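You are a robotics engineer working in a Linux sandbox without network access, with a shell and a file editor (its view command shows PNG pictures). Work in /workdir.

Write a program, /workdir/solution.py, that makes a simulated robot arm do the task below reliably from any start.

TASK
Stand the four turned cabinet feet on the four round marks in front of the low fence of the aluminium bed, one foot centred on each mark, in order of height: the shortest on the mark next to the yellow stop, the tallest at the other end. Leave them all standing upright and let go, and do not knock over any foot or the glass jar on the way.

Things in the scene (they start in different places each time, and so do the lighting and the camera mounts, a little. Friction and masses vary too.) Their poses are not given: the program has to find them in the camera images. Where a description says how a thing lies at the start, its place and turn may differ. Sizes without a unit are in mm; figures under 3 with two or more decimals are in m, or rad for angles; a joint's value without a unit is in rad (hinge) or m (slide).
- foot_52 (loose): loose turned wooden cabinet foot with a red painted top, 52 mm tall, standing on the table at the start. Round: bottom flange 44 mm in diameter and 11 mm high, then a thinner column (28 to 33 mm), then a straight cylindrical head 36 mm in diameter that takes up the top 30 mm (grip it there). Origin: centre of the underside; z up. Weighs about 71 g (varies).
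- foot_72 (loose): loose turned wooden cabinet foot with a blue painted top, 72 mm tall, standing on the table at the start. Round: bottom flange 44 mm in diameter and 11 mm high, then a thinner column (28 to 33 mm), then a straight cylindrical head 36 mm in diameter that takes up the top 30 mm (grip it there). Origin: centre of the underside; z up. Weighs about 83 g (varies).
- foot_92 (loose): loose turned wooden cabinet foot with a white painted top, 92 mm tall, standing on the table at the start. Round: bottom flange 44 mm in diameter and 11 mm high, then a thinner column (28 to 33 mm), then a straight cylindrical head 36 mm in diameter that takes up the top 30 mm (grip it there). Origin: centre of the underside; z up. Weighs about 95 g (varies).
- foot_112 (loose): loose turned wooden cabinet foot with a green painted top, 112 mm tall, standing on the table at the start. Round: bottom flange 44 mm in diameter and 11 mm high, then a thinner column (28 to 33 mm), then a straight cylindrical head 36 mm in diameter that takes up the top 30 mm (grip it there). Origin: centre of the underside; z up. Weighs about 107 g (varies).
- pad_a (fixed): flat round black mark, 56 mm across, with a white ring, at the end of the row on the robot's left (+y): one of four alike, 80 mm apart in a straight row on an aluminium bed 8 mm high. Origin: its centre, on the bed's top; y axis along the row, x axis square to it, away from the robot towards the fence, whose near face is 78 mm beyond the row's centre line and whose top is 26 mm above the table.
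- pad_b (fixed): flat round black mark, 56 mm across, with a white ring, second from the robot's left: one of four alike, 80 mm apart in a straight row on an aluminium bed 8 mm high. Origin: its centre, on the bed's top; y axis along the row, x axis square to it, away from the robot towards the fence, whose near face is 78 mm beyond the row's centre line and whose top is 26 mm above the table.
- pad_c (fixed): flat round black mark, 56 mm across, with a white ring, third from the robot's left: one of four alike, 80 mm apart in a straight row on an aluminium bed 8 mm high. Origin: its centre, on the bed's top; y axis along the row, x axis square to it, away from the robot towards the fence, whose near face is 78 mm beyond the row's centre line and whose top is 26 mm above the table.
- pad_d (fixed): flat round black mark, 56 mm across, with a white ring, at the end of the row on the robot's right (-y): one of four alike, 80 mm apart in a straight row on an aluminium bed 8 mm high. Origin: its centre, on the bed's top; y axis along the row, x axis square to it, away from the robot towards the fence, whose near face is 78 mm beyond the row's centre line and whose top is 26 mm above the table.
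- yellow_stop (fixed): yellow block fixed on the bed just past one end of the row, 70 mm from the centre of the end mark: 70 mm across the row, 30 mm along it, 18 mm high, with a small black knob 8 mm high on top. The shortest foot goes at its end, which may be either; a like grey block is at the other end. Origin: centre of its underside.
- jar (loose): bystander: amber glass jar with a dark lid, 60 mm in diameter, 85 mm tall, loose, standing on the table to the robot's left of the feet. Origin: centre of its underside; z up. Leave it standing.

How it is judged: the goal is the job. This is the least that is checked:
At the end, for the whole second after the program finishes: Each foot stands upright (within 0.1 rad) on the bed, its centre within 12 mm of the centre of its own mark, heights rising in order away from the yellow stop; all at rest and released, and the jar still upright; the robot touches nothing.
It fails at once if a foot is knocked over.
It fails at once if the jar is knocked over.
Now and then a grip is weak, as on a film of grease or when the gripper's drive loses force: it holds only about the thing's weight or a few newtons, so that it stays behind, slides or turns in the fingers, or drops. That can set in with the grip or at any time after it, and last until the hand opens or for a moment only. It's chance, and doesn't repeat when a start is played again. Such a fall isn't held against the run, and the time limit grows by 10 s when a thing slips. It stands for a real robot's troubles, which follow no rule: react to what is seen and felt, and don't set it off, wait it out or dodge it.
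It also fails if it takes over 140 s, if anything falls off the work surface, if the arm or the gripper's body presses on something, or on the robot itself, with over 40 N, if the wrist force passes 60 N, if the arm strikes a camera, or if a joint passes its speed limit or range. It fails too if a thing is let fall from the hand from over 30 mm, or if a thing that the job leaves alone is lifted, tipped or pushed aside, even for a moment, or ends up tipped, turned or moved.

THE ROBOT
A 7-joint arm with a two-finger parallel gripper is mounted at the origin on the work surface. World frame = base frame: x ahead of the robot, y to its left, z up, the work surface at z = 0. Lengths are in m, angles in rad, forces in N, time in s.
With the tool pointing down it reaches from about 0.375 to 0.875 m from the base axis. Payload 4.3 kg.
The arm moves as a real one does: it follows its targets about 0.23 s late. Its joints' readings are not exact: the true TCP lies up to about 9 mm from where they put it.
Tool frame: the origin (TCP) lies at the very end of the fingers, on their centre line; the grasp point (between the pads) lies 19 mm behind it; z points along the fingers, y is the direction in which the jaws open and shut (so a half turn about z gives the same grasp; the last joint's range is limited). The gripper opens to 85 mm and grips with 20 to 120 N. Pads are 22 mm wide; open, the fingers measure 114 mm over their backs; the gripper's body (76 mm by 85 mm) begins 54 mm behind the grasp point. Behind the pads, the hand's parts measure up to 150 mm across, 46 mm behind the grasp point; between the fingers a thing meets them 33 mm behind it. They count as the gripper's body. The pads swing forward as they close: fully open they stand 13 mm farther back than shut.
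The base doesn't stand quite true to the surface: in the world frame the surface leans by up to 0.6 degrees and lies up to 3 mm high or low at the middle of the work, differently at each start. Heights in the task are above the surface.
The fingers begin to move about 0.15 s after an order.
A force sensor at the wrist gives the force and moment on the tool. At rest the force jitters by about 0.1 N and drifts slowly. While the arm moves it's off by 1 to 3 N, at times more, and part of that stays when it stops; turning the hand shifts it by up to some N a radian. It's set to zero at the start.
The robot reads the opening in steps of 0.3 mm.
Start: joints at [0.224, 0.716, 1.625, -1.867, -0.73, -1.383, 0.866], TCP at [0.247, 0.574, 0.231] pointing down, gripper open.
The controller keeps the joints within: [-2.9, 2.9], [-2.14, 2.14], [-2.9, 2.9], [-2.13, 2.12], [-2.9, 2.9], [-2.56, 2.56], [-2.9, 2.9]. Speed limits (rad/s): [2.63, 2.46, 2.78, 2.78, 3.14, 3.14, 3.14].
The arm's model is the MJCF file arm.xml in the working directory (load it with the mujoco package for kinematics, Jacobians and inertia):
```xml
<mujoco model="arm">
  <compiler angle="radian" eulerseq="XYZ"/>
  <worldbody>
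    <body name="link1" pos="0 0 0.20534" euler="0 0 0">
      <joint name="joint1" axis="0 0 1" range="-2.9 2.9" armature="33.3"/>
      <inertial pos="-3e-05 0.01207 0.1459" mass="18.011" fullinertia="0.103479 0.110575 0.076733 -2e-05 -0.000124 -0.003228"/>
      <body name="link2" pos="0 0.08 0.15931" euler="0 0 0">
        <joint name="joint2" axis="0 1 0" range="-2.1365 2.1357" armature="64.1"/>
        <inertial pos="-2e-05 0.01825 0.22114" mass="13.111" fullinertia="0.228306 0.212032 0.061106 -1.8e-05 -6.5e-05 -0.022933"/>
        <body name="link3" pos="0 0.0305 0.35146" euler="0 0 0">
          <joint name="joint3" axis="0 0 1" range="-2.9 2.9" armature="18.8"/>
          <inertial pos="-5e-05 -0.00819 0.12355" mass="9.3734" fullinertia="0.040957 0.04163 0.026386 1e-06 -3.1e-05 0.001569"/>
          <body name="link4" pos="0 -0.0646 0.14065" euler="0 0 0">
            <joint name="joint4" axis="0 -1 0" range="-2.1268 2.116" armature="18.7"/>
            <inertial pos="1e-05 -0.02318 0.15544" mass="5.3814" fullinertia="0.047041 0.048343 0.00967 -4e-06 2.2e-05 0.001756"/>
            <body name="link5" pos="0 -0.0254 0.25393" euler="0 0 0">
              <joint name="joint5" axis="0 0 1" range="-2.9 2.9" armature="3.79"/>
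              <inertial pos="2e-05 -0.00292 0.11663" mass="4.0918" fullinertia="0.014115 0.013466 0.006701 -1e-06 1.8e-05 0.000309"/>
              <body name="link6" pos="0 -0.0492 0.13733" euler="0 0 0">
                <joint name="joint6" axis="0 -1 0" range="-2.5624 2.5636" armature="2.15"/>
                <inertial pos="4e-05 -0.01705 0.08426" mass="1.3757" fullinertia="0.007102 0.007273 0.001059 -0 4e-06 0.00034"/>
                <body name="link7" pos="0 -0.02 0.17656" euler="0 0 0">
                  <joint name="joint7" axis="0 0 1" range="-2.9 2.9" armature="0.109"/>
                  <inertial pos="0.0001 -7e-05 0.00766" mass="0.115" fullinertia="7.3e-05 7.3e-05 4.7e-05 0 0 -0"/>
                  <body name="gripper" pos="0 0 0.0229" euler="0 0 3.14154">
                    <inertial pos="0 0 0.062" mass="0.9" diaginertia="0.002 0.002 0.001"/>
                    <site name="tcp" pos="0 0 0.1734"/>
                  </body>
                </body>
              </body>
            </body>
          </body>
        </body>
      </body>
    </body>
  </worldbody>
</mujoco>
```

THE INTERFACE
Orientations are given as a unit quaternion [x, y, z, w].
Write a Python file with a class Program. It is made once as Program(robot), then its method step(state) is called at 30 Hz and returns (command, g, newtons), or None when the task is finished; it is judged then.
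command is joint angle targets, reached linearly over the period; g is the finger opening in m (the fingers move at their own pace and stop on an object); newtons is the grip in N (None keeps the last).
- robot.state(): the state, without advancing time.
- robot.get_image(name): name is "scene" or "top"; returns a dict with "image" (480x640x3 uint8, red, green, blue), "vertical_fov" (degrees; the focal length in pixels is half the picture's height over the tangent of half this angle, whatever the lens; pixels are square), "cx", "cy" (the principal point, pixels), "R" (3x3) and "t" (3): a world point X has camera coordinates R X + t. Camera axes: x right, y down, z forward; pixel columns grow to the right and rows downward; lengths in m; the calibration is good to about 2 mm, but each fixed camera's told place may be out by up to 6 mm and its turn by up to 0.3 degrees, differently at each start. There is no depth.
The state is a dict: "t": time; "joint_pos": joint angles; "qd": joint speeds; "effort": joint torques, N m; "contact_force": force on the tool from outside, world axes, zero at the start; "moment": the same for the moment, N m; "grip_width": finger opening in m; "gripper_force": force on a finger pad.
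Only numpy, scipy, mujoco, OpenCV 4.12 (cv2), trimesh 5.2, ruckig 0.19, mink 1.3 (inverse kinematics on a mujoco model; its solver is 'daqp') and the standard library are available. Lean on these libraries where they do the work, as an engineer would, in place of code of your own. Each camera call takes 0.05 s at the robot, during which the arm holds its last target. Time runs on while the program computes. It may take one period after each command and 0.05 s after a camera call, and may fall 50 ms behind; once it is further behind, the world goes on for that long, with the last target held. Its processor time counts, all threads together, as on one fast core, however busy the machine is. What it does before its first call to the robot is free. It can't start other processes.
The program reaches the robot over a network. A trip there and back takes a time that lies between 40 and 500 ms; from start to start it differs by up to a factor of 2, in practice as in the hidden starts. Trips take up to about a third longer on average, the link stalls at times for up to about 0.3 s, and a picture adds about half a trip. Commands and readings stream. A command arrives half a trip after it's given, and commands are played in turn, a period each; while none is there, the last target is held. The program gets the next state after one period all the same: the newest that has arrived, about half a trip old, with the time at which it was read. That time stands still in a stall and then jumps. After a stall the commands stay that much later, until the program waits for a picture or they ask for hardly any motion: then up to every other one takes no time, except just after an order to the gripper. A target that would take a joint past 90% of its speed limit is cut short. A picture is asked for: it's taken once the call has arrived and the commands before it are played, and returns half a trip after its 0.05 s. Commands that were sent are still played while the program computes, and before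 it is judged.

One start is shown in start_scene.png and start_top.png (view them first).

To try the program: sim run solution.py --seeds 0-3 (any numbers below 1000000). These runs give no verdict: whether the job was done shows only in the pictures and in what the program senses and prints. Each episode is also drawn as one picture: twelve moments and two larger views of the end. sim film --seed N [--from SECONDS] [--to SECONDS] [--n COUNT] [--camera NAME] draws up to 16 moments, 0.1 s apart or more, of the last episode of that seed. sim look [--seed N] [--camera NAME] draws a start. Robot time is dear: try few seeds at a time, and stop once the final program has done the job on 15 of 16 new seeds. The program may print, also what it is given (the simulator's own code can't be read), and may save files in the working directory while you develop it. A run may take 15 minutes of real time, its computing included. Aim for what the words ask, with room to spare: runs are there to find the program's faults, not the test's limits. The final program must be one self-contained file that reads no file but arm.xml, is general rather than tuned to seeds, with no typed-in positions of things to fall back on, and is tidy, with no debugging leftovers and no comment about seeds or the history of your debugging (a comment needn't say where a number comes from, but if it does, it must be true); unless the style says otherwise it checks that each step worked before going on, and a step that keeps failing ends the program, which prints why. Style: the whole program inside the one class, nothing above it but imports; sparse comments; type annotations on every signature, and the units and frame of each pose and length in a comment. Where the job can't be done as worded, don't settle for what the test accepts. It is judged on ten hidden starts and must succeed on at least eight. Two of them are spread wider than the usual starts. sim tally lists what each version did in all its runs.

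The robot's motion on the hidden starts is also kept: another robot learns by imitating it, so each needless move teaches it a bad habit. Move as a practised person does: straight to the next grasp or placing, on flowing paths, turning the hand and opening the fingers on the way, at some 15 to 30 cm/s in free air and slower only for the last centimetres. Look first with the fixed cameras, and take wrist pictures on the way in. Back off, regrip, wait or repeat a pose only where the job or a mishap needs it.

View /workdir/start_scene.png

View /workdir/start_top.png

```bash
cd /workdir; ls -la; sim --help; sim run --help; sim look --help; nproc; python -V
```

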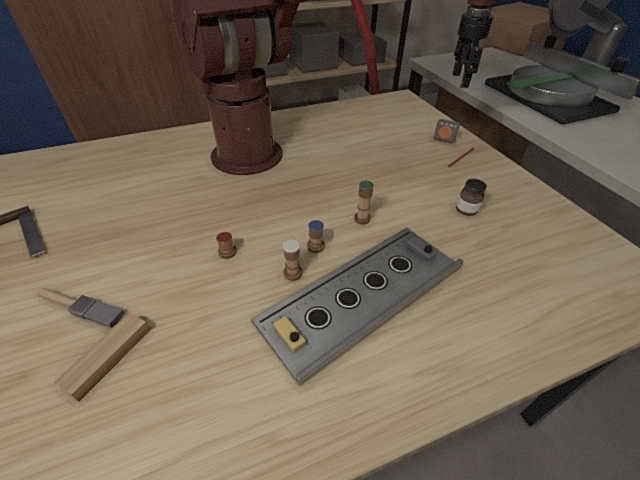

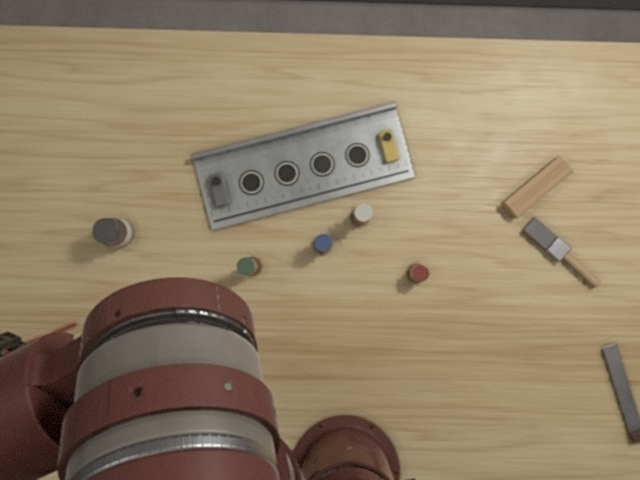

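```text
total 800
drwxr-xr-x  3 agent agent   4096 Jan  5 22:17 .
drwxr-xr-x 23 root  root    4096 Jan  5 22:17 ..
-rw-r--r--  1 agent agent   2430 Jan  1  1970 arm.xml
drwxr-xr-x  2 agent agent   4096 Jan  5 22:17 pics
-rw-r--r--  1 agent agent 428911 Jan  1  1970 start_scene.png
-rw-r--r--  1 agent agent 371837 Jan  1  1970 start_top.png
usage: sim [-h] {run,look,film,tally} ...

positional arguments:
  {run,look,film,tally}

options:
  -h, --help            show this help message and exit
usage: sim run [-h] [--seeds SEEDS] [--film] program

positional arguments:
  program

options:
  -h, --help     show this help message and exit
  --seeds SEEDS
  --film
usage: sim look [-h] [--seed SEED] [--camera CAMERA]

options:
  -h, --help       show this help message and exit
  --seed SEED
  --camera CAMERA
4
Python 3.13.15
```

```bash
cd /workdir; for s in 1 2 3 4 5 6; do sim look --seed $s; done; ls pics; sim film --help; sim tally
```

```text
picture: /workdir/pics/look_1.png
picture: /workdir/pics/look_2.png
picture: /workdir/pics/look_3.png
picture: /workdir/pics/look_4.png
picture: /workdir/pics/look_5.png
picture: /workdir/pics/look_6.png
look_1.png
look_2.png
look_3.png
look_4.png
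look_5.png
look_6.png
usage: sim film [-h] [--seed SEED] [--from START] [--to STOP] [--n N]
                [--camera CAMERA]

options:
  -h, --help       show this help message and exit
  --seed SEED
  --from START
  --to STOP
  --n N
  --camera CAMERA
no runs yet
```

```bash
cd /workdir; python -c "
import cv2;print(cv2.imread('pics/look_1.png').shape)"; sim look --seed 1 --camera top; sim look --seed 1 --camera foo; ls pics
```

View /workdir/pics/look_2.png

```text
(480, 640, 3)
picture: /workdir/pics/look_7.png
look_1.png
look_2.png
look_3.png
look_4.png
look_5.png
look_6.png
look_7.png
refused: cameras: scene, top
```

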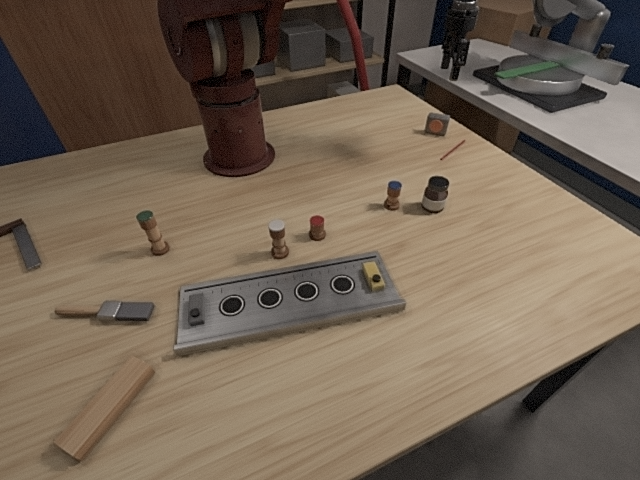

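```bash
cd /workdir; mkdir -p data; cat > probe.py <<'E'
import pickle, os, numpy as np, time
class Program:
    def __init__(s, robot):
        s.r=robot
    def step(s, st):
        d={}
        print(st)
        for n in ['top','scene']:
            d[n]=s.r.get_image(n); print(s.r.state()['t'])
        d['st']=st
        k=abs(hash(d['top']['t'].tobytes() if hasattr(d['top']['t'],'tobytes') else str(d['top']['t'])))%10**6
        pickle.dump(d,open(f'/workdir/data/p_{k}.pkl','wb')); print('saved',k)
        for n in ['top','scene']:
            print({a:b for a,b in d[n].items() if a!='image'}, -np.array(d[n]['R']).T@np.array(d[n]['t']))
        return None
E
sim run probe.py --seeds 0-3; ls data pics
```

```bash
cd /workdir; mkdir -p looks; for s in $(seq 0 23); do for c in top scene; do f=$(sim look --seed $s --camera $c | cut -d' ' -f2); cp $f looks/${c}_$s.png; done; done; python -c "
import cv2,numpy as np
for c in ['top','scene']:
  for k in range(2):
    im=[cv2.resize(cv2.imread(f'looks/{c}_{s+12*k}.png'),(480,360),interpolation=cv2.INTER_AREA) for s in range(12)]
    cv2.imwrite(f'm_{c}{k}.png',np.vstack([np.hstack(im[i:i+4]) for i in (0,4,8)]))
"
```

```text
seed 0: ran (1.6 s)
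  peaks (forces smoothed over 0.04 s; joint_speed as a share of its limit): {'wrist_N': 0.06, 'joint_speed': 0.0}
  printed:
    {'t': 0.0, 'joint_pos': array([ 0.22357315,  0.71619601,  1.62437466, -1.86707197, -0.72986083,
           -1.3833811 ,  0.86595822]), 'qd': array([-2.27608027e-03, -8.83714162e-04, -1.80135742e-03,  1.50697885e-04,
            1.30719439e-03,  3.14502313e-03, -4.79340718e-05]), 'effort': array([-4.22573474e-01, -8.69900912e+01,  2.62601791e+01,  2.39212107e+01,
           -1.69087128e+00,  1.56828580e-02,  5.08736463e-03]), 'contact_force': array([0., 0., 0.]), 'moment': array([-0.00220638, -0.00142717, -0.00331875]), 'gripper_force': 0.0, 'grip_width': 0.08550500000000001}
    0.1167
    0.2583
    saved 375747
    {'vertical_fov': 48.111436969516625, 'cx': 324.0906411266253, 'cy': 233.42675245858607, 'R': array([[-0.00735233, -0.99996709, -0.00342996],
           [-0.99707447,  0.00759195, -0.0760583 ],
           [ 0.07608183,  0.00286072, -0.99709747]]), 't': array([0.06209642, 0.50625005, 1.14426079])} [0.41816809 0.05497754 1.17965705]
    {'vertical_fov': 67.89963000381861, 'cx': 316.7055256894968, 'cy': 243.7357938026612, 'R': array([[ 0.41898091,  0.90795196,  0.00884512],
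           [ 0.64398502, -0.29027591, -0.70782992],
           [-0.64010803,  0.30226335, -0.70632753]]), 't': array([-0.27232582, -0.27023108,  1.1685206 ])} [ 1.03610351 -0.18438376  0.63648937]
seed 1: ran (1.58 s)
  peaks (forces smoothed over 0.04 s; joint_speed as a share of its limit): {'wrist_N': 0.04, 'joint_speed': 0.0}
  printed:
    {'t': 0.0, 'joint_pos': array([ 0.22361325,  0.71622475,  1.62432428, -1.86711173, -0.72984957,
           -1.38328249,  0.86588441]), 'qd': array([-0.0018414 , -0.0001199 ,  0.00212913,  0.00183467,  0.00150775,
            0.00146656,  0.00098972]), 'effort': array([-7.50430863e-01, -8.62272283e+01,  2.60567346e+01,  2.41558865e+01,
           -1.72229393e+00,  2.43802282e-02,  4.96220854e-03]), 'contact_force': array([0., 0., 0.]), 'moment': array([ 0.00327497, -0.00749299,  0.00221688]), 'gripper_force': 0.0, 'grip_width': 0.08550500000000001}
    0.1167
    0.25
    saved 318724
    {'vertical_fov': 48.111436969516625, 'cx': 324.0906411266253, 'cy': 233.42675245858607, 'R': array([[-2.01474421e-02, -9.99795538e-01, -1.72131460e-03],
           [-9.96766452e-01,  2.02202909e-02, -7.77674797e-02],
           [ 7.77863846e-02,  1.48932853e-04, -9.96970038e-01]]), 't': array([0.08308998, 0.50080888, 1.16315714])} [0.41038575 0.07277326 1.19872249]
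    {'vertical_fov': 67.89963000381861, 'cx': 316.7055256894968, 'cy': 243.7357938026612, 'R': array([[ 0.45541007,  0.89027485,  0.00351562],
           [ 0.60071281, -0.3043686 , -0.739259  ],
           [-0.65707366,  0.33877787, -0.67341203]]), 't': array([-0.29762601, -0.25045133,  1.15316062])} [ 1.04370266 -0.20192587  0.59245018]
seed 2: ran (1.74 s)
  peaks (forces smoothed over 0.04 s; joint_speed as a share of its limit): {'wrist_N': 0.02, 'joint_speed': 0.0}
  printed:
    {'t': 0.0, 'joint_pos': array([ 0.22366003,  0.71623276,  1.62434621, -1.86707475, -0.72989123,
           -1.38325218,  0.86590934]), 'qd': array([ 0.00138035,  0.00075403,  0.00152469, -0.00150507,  0.00125257,
            0.00038906,  0.00033816]), 'effort': array([-3.93032489e-01, -8.71669581e+01,  2.63018061e+01,  2.38673652e+01,
           -1.68178841e+00,  1.46827551e-02, -8.91473397e-04]), 'contact_force': array([0., 0., 0.]), 'moment': array([ 0.00082479,  0.00430299, -0.00234357]), 'gripper_force': 0.0, 'grip_width': 0.08550500000000001}
    0.225
    0.4083
    saved 564191
    {'vertical_fov': 48.111436969516625, 'cx': 324.0906411266253, 'cy': 233.42675245858607, 'R': array([[ 0.01455071, -0.99971405,  0.01897637],
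           [-0.99641766, -0.01607871, -0.083026  ],
           [ 0.08330738, -0.0177003 , -0.99636669]]), 't': array([0.0519152 , 0.50946156, 1.16567808])} [0.40977151 0.08072469 1.20275621]
    {'vertical_fov': 67.89963000381861, 'cx': 316.7055256894968, 'cy': 243.7357938026612, 'R': array([[ 0.40568894,  0.91396885, -0.0087991 ],
           [ 0.64084509, -0.29129373, -0.71025737],
           [-0.65171624,  0.28250469, -0.7038871 ]]), 't': array([-0.25863981, -0.28753624,  1.17384078])} [ 1.0542046  -0.1789843   0.61975085]
seed 3: ran (1.67 s)
  peaks (forces smoothed over 0.04 s; joint_speed as a share of its limit): {'wrist_N': 0.04, 'joint_speed': 0.0}
  printed:
    {'t': 0.0, 'joint_pos': array([ 0.22361435,  0.71622903,  1.62430576, -1.86707805, -0.72980046,
           -1.38330335,  0.86592106]), 'qd': array([ 2.21022138e-04,  1.25739260e-03, -3.65059473e-04, -1.66962714e-03,
           -5.93298524e-05, -5.90096551e-04,  3.09580759e-04]), 'effort': array([ 6.10356383e-01, -1.15261482e+02,  2.66046650e+01,  2.37843264e+01,
           -1.66517226e+00,  4.39506871e-02,  6.09560727e-03]), 'contact_force': array([0., 0., 0.]), 'moment': array([-0.00217964, -0.00303009, -0.00463353]), 'gripper_force': 0.0, 'grip_width': 0.08550500000000001}
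    0.1417
    0.3167
    saved 63852
    {'vertical_fov': 48.111436969516625, 'cx': 324.0906411266253, 'cy': 233.42675245858607, 'R': array([[ 0.02350687, -0.99965717, -0.01153128],
           [-0.99784977, -0.02275535, -0.06146563],
           [ 0.06118216,  0.01295135, -0.99804259]]), 't': array([0.07293094, 0.48748984, 1.17266913])} [0.41298082 0.06881129 1.20117859]
    {'vertical_fov': 67.89963000381861, 'cx': 316.7055256894968, 'cy': 243.7357938026612, 'R': array([[ 0.41853744,  0.90819822,  0.00155065],
           [ 0.64393527, -0.29554864, -0.70568999],
           [-0.6404481 ,  0.2963562 , -0.70851904]]), 't': array([-0.26544052, -0.29089888,  1.17093007])} [ 1.04833679 -0.19191455  0.62475343]
4 run
data:
p_318724.pkl
p_375747.pkl
p_564191.pkl
p_63852.pkl

pics:
look_1.png
look_2.png
look_3.png
look_4.png
look_5.png
look_6.png
look_7.png
```

```bash
cd /workdir; ls . looks data; sim tally
```

View /workdir/m_top0.png

View /workdir/m_top1.png

View /workdir/m_scene0.png

```text
.:
arm.xml
data
looks
m_scene0.png
m_scene1.png
m_top0.png
m_top1.png
pics
probe.py
start_scene.png
start_top.png

data:
p_318724.pkl
p_375747.pkl
p_564191.pkl
p_63852.pkl

looks:
scene_0.png
scene_1.png
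scene_10.png
scene_11.png
scene_12.png
scene_13.png
scene_14.png
scene_15.png
scene_16.png
scene_17.png
scene_18.png
scene_19.png
scene_2.png
scene_20.png
scene_21.png
scene_22.png
scene_23.png
scene_3.png
scene_4.png
scene_5.png
scene_6.png
scene_7.png
scene_8.png
scene_9.png
top_0.png
top_1.png
top_10.png
top_11.png
top_12.png
top_13.png
top_14.png
top_15.png
top_16.png
top_17.png
top_18.png
top_19.png
top_2.png
top_20.png
top_21.png
top_22.png
top_23.png
top_3.png
top_4.png
top_5.png
top_6.png
top_7.png
top_8.png
top_9.png
version 1, probe.py: 4 runs, on seeds 0-3; peak wrist force 0 N, highest fall 0 mm, largest shift of a thing to be left alone 0 mm
The program as it stands hasn't run.
```

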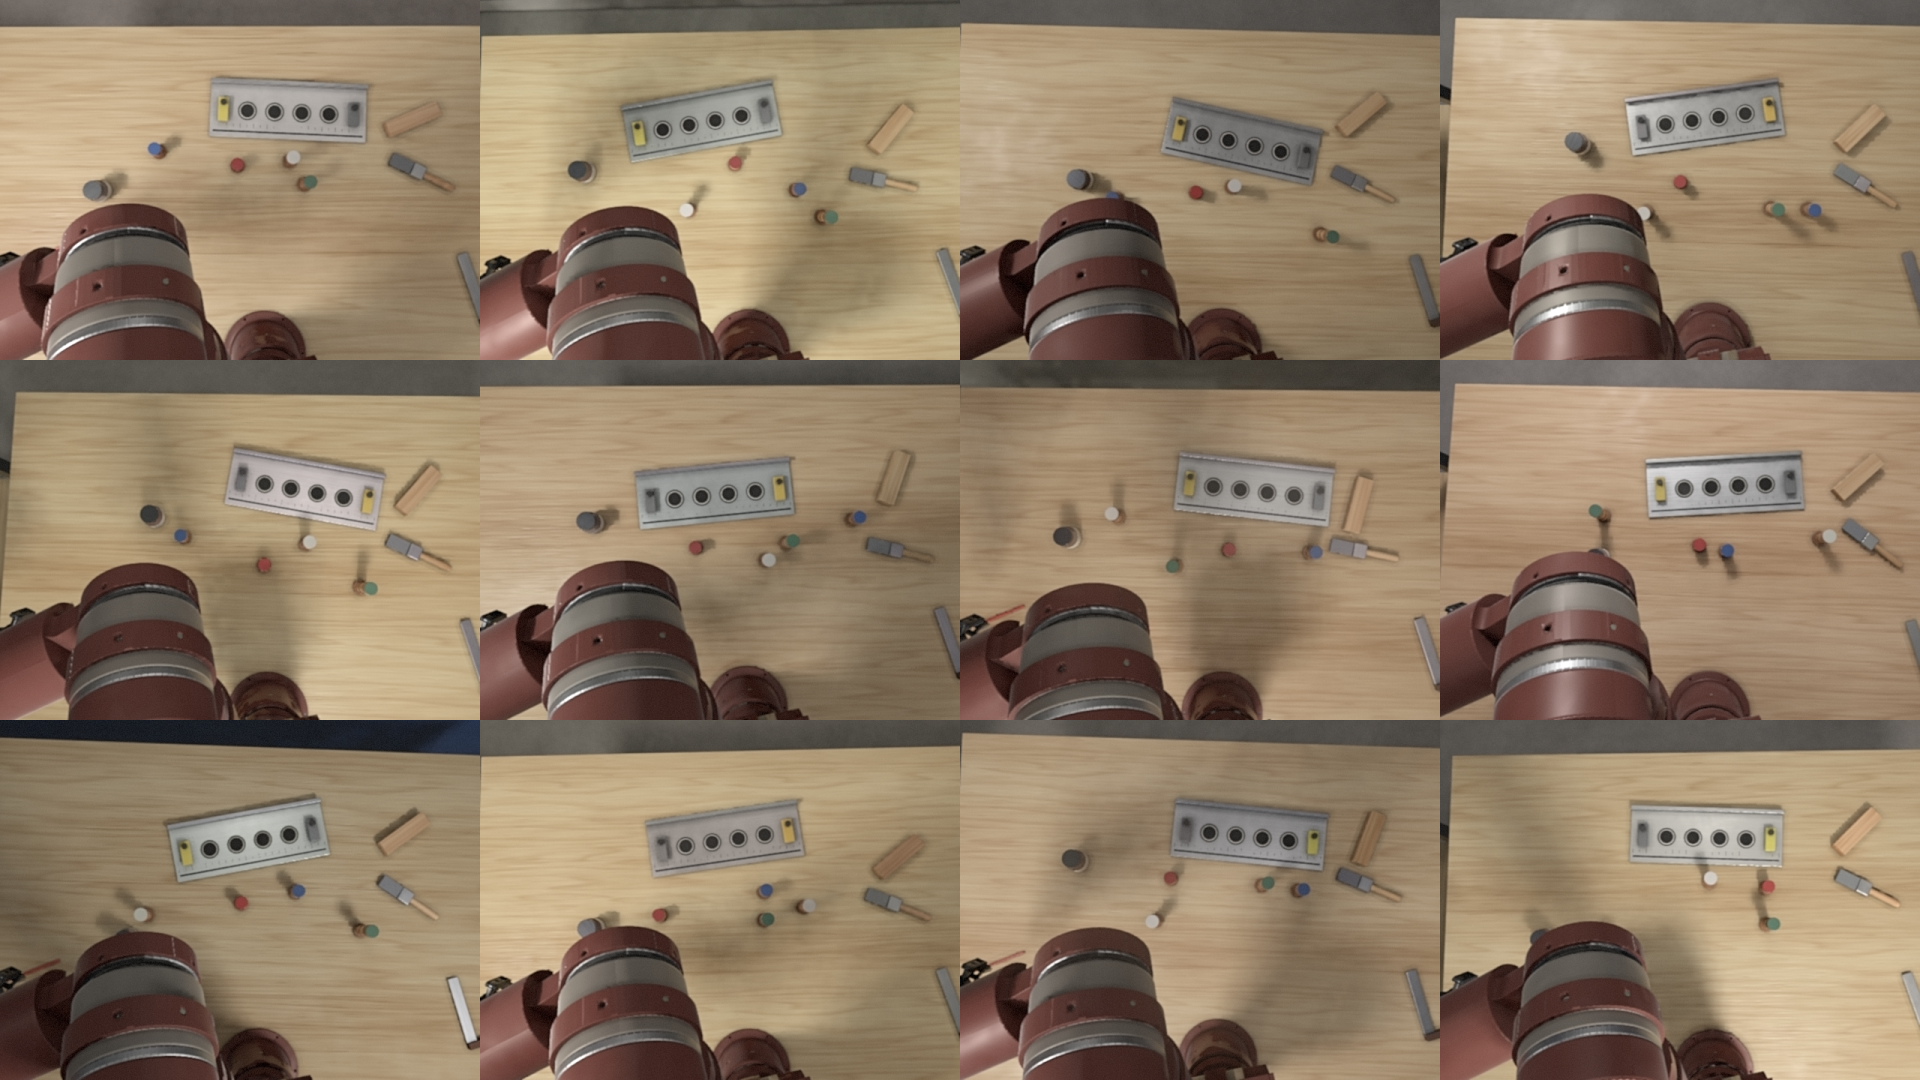

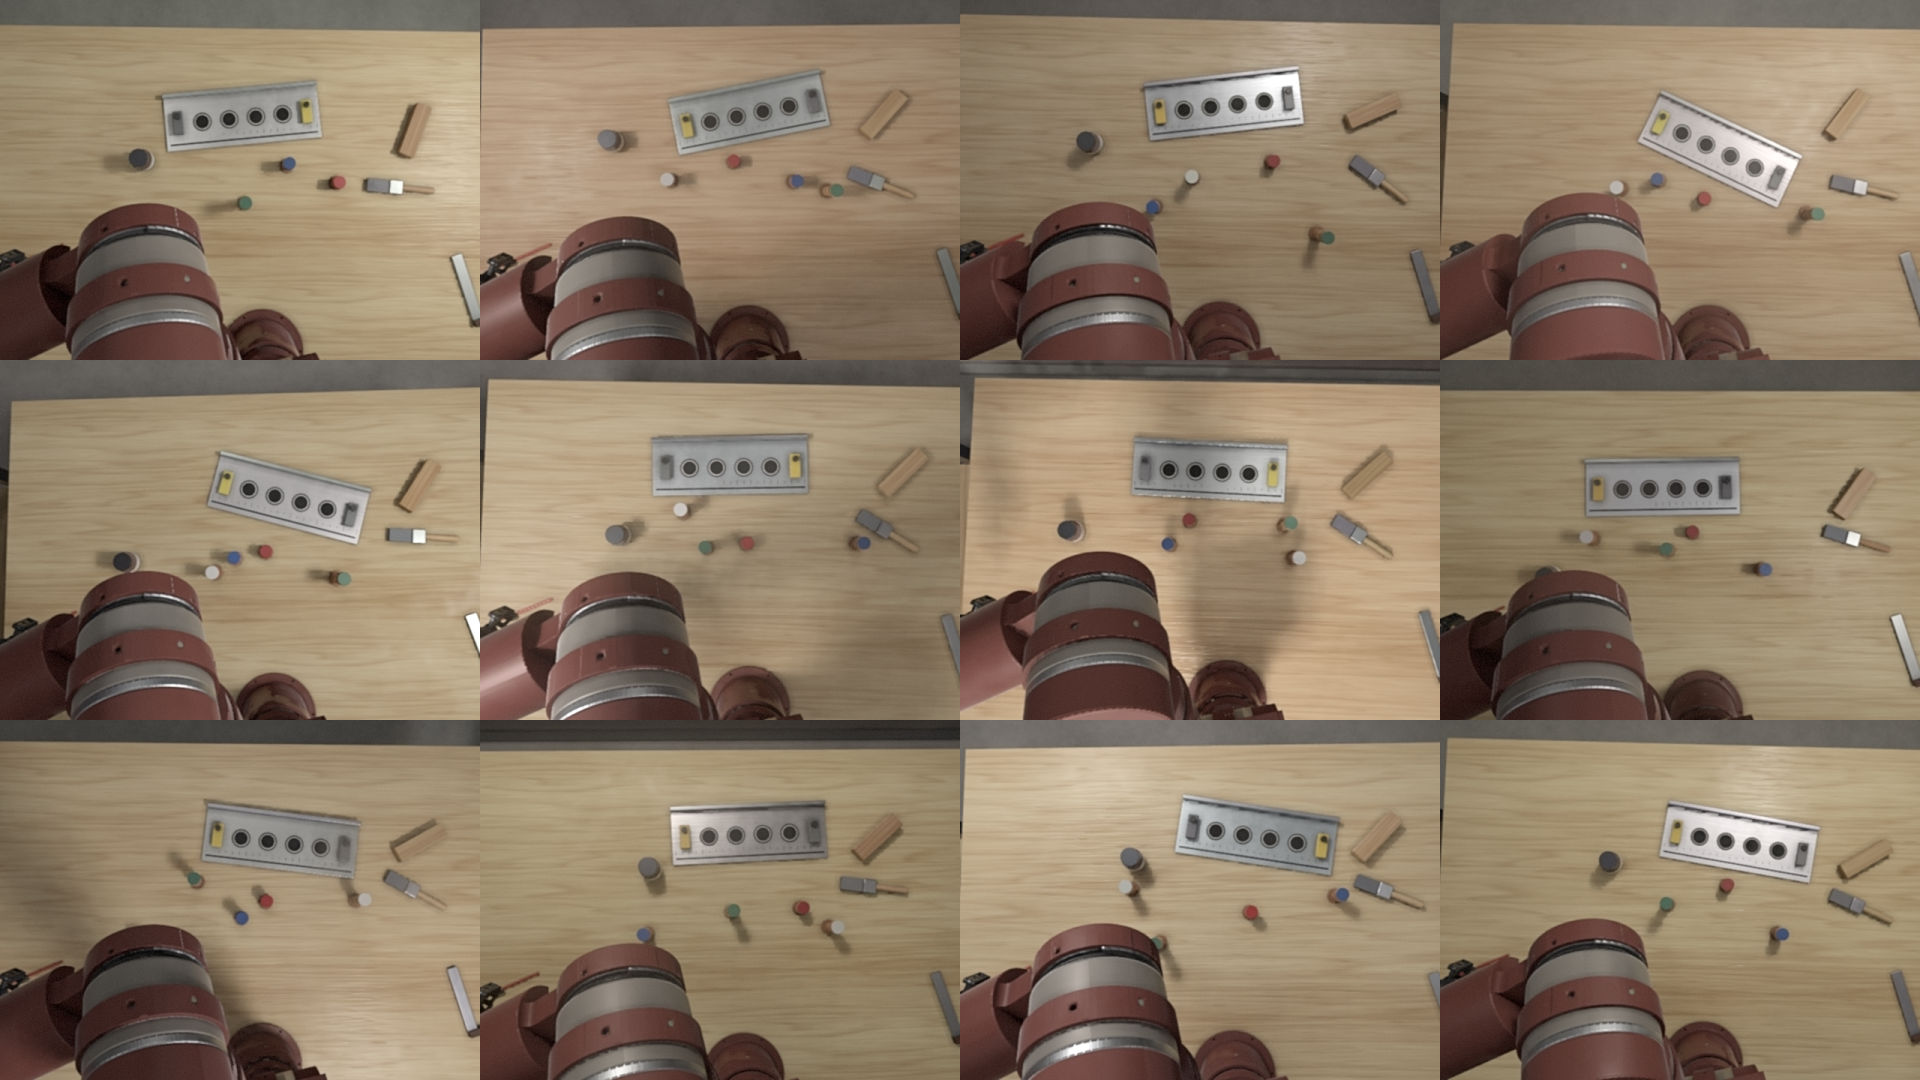

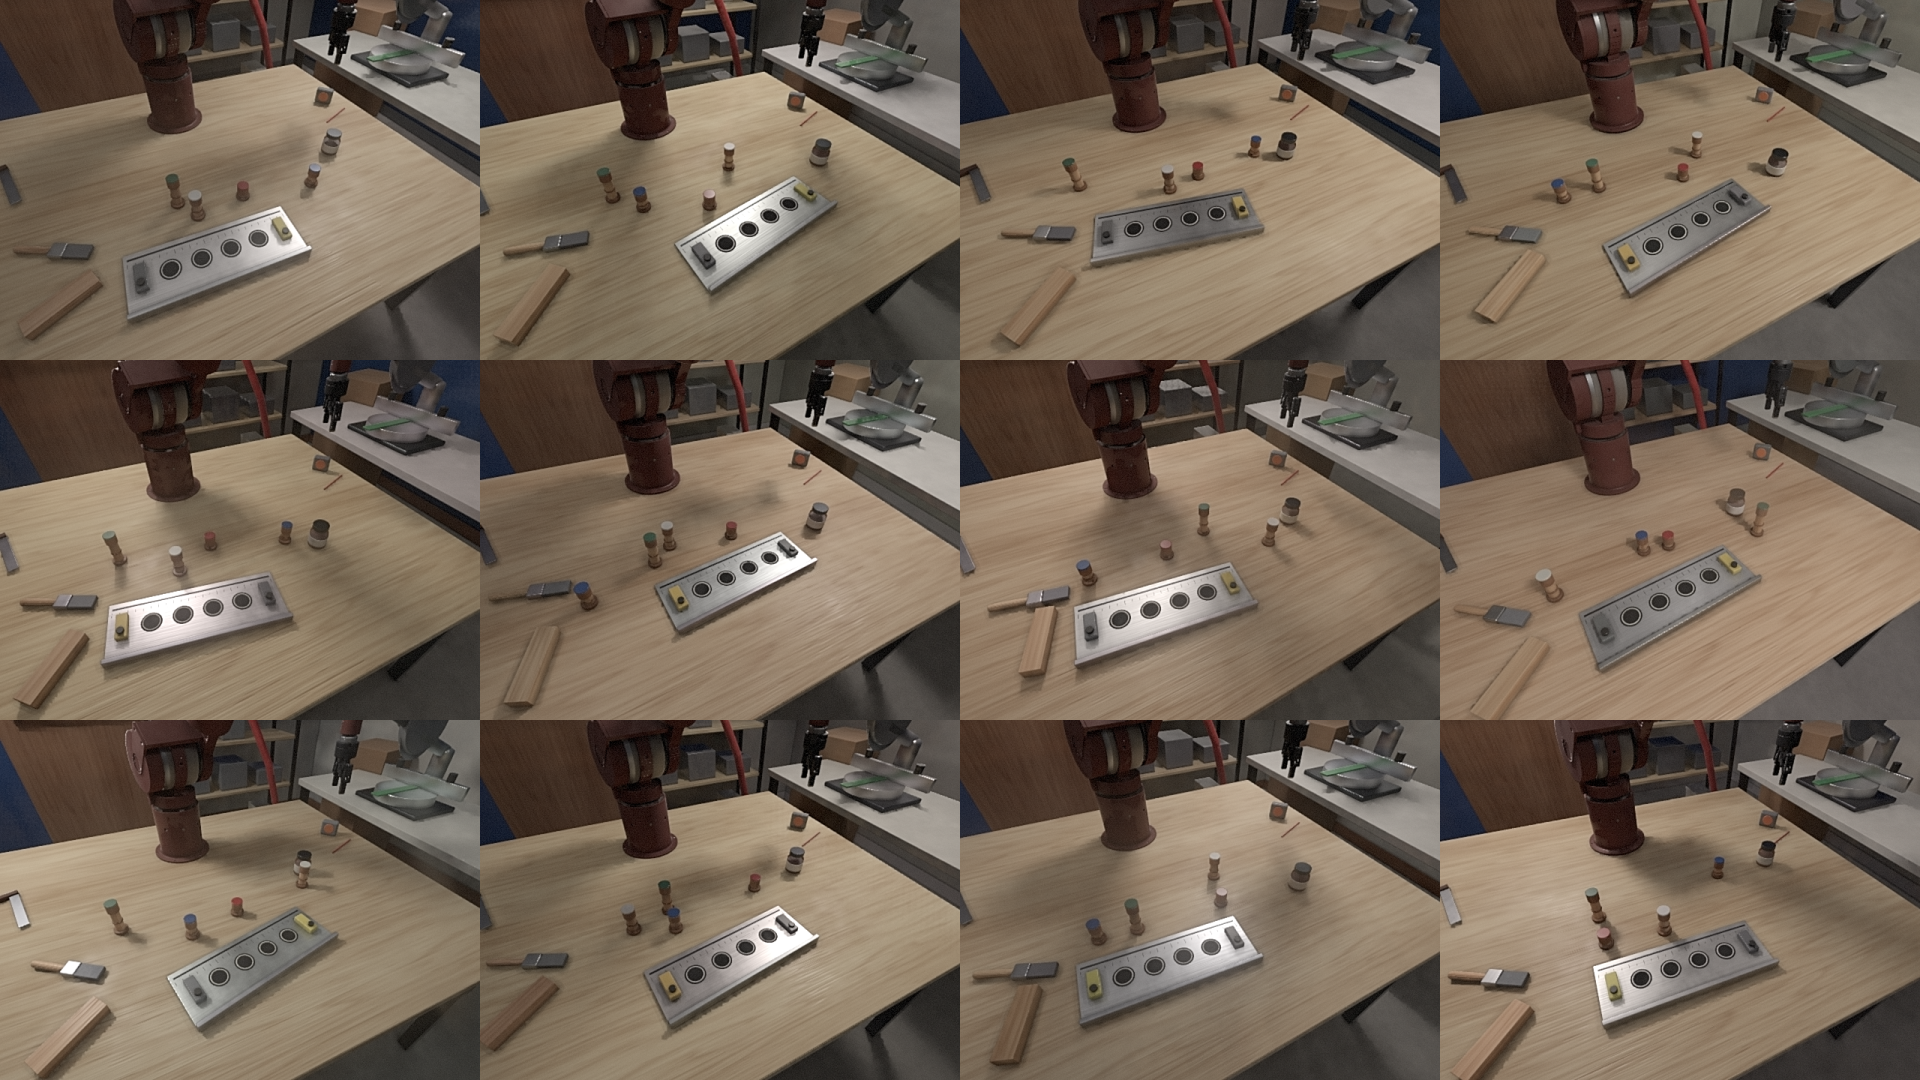

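View /workdir/z.png

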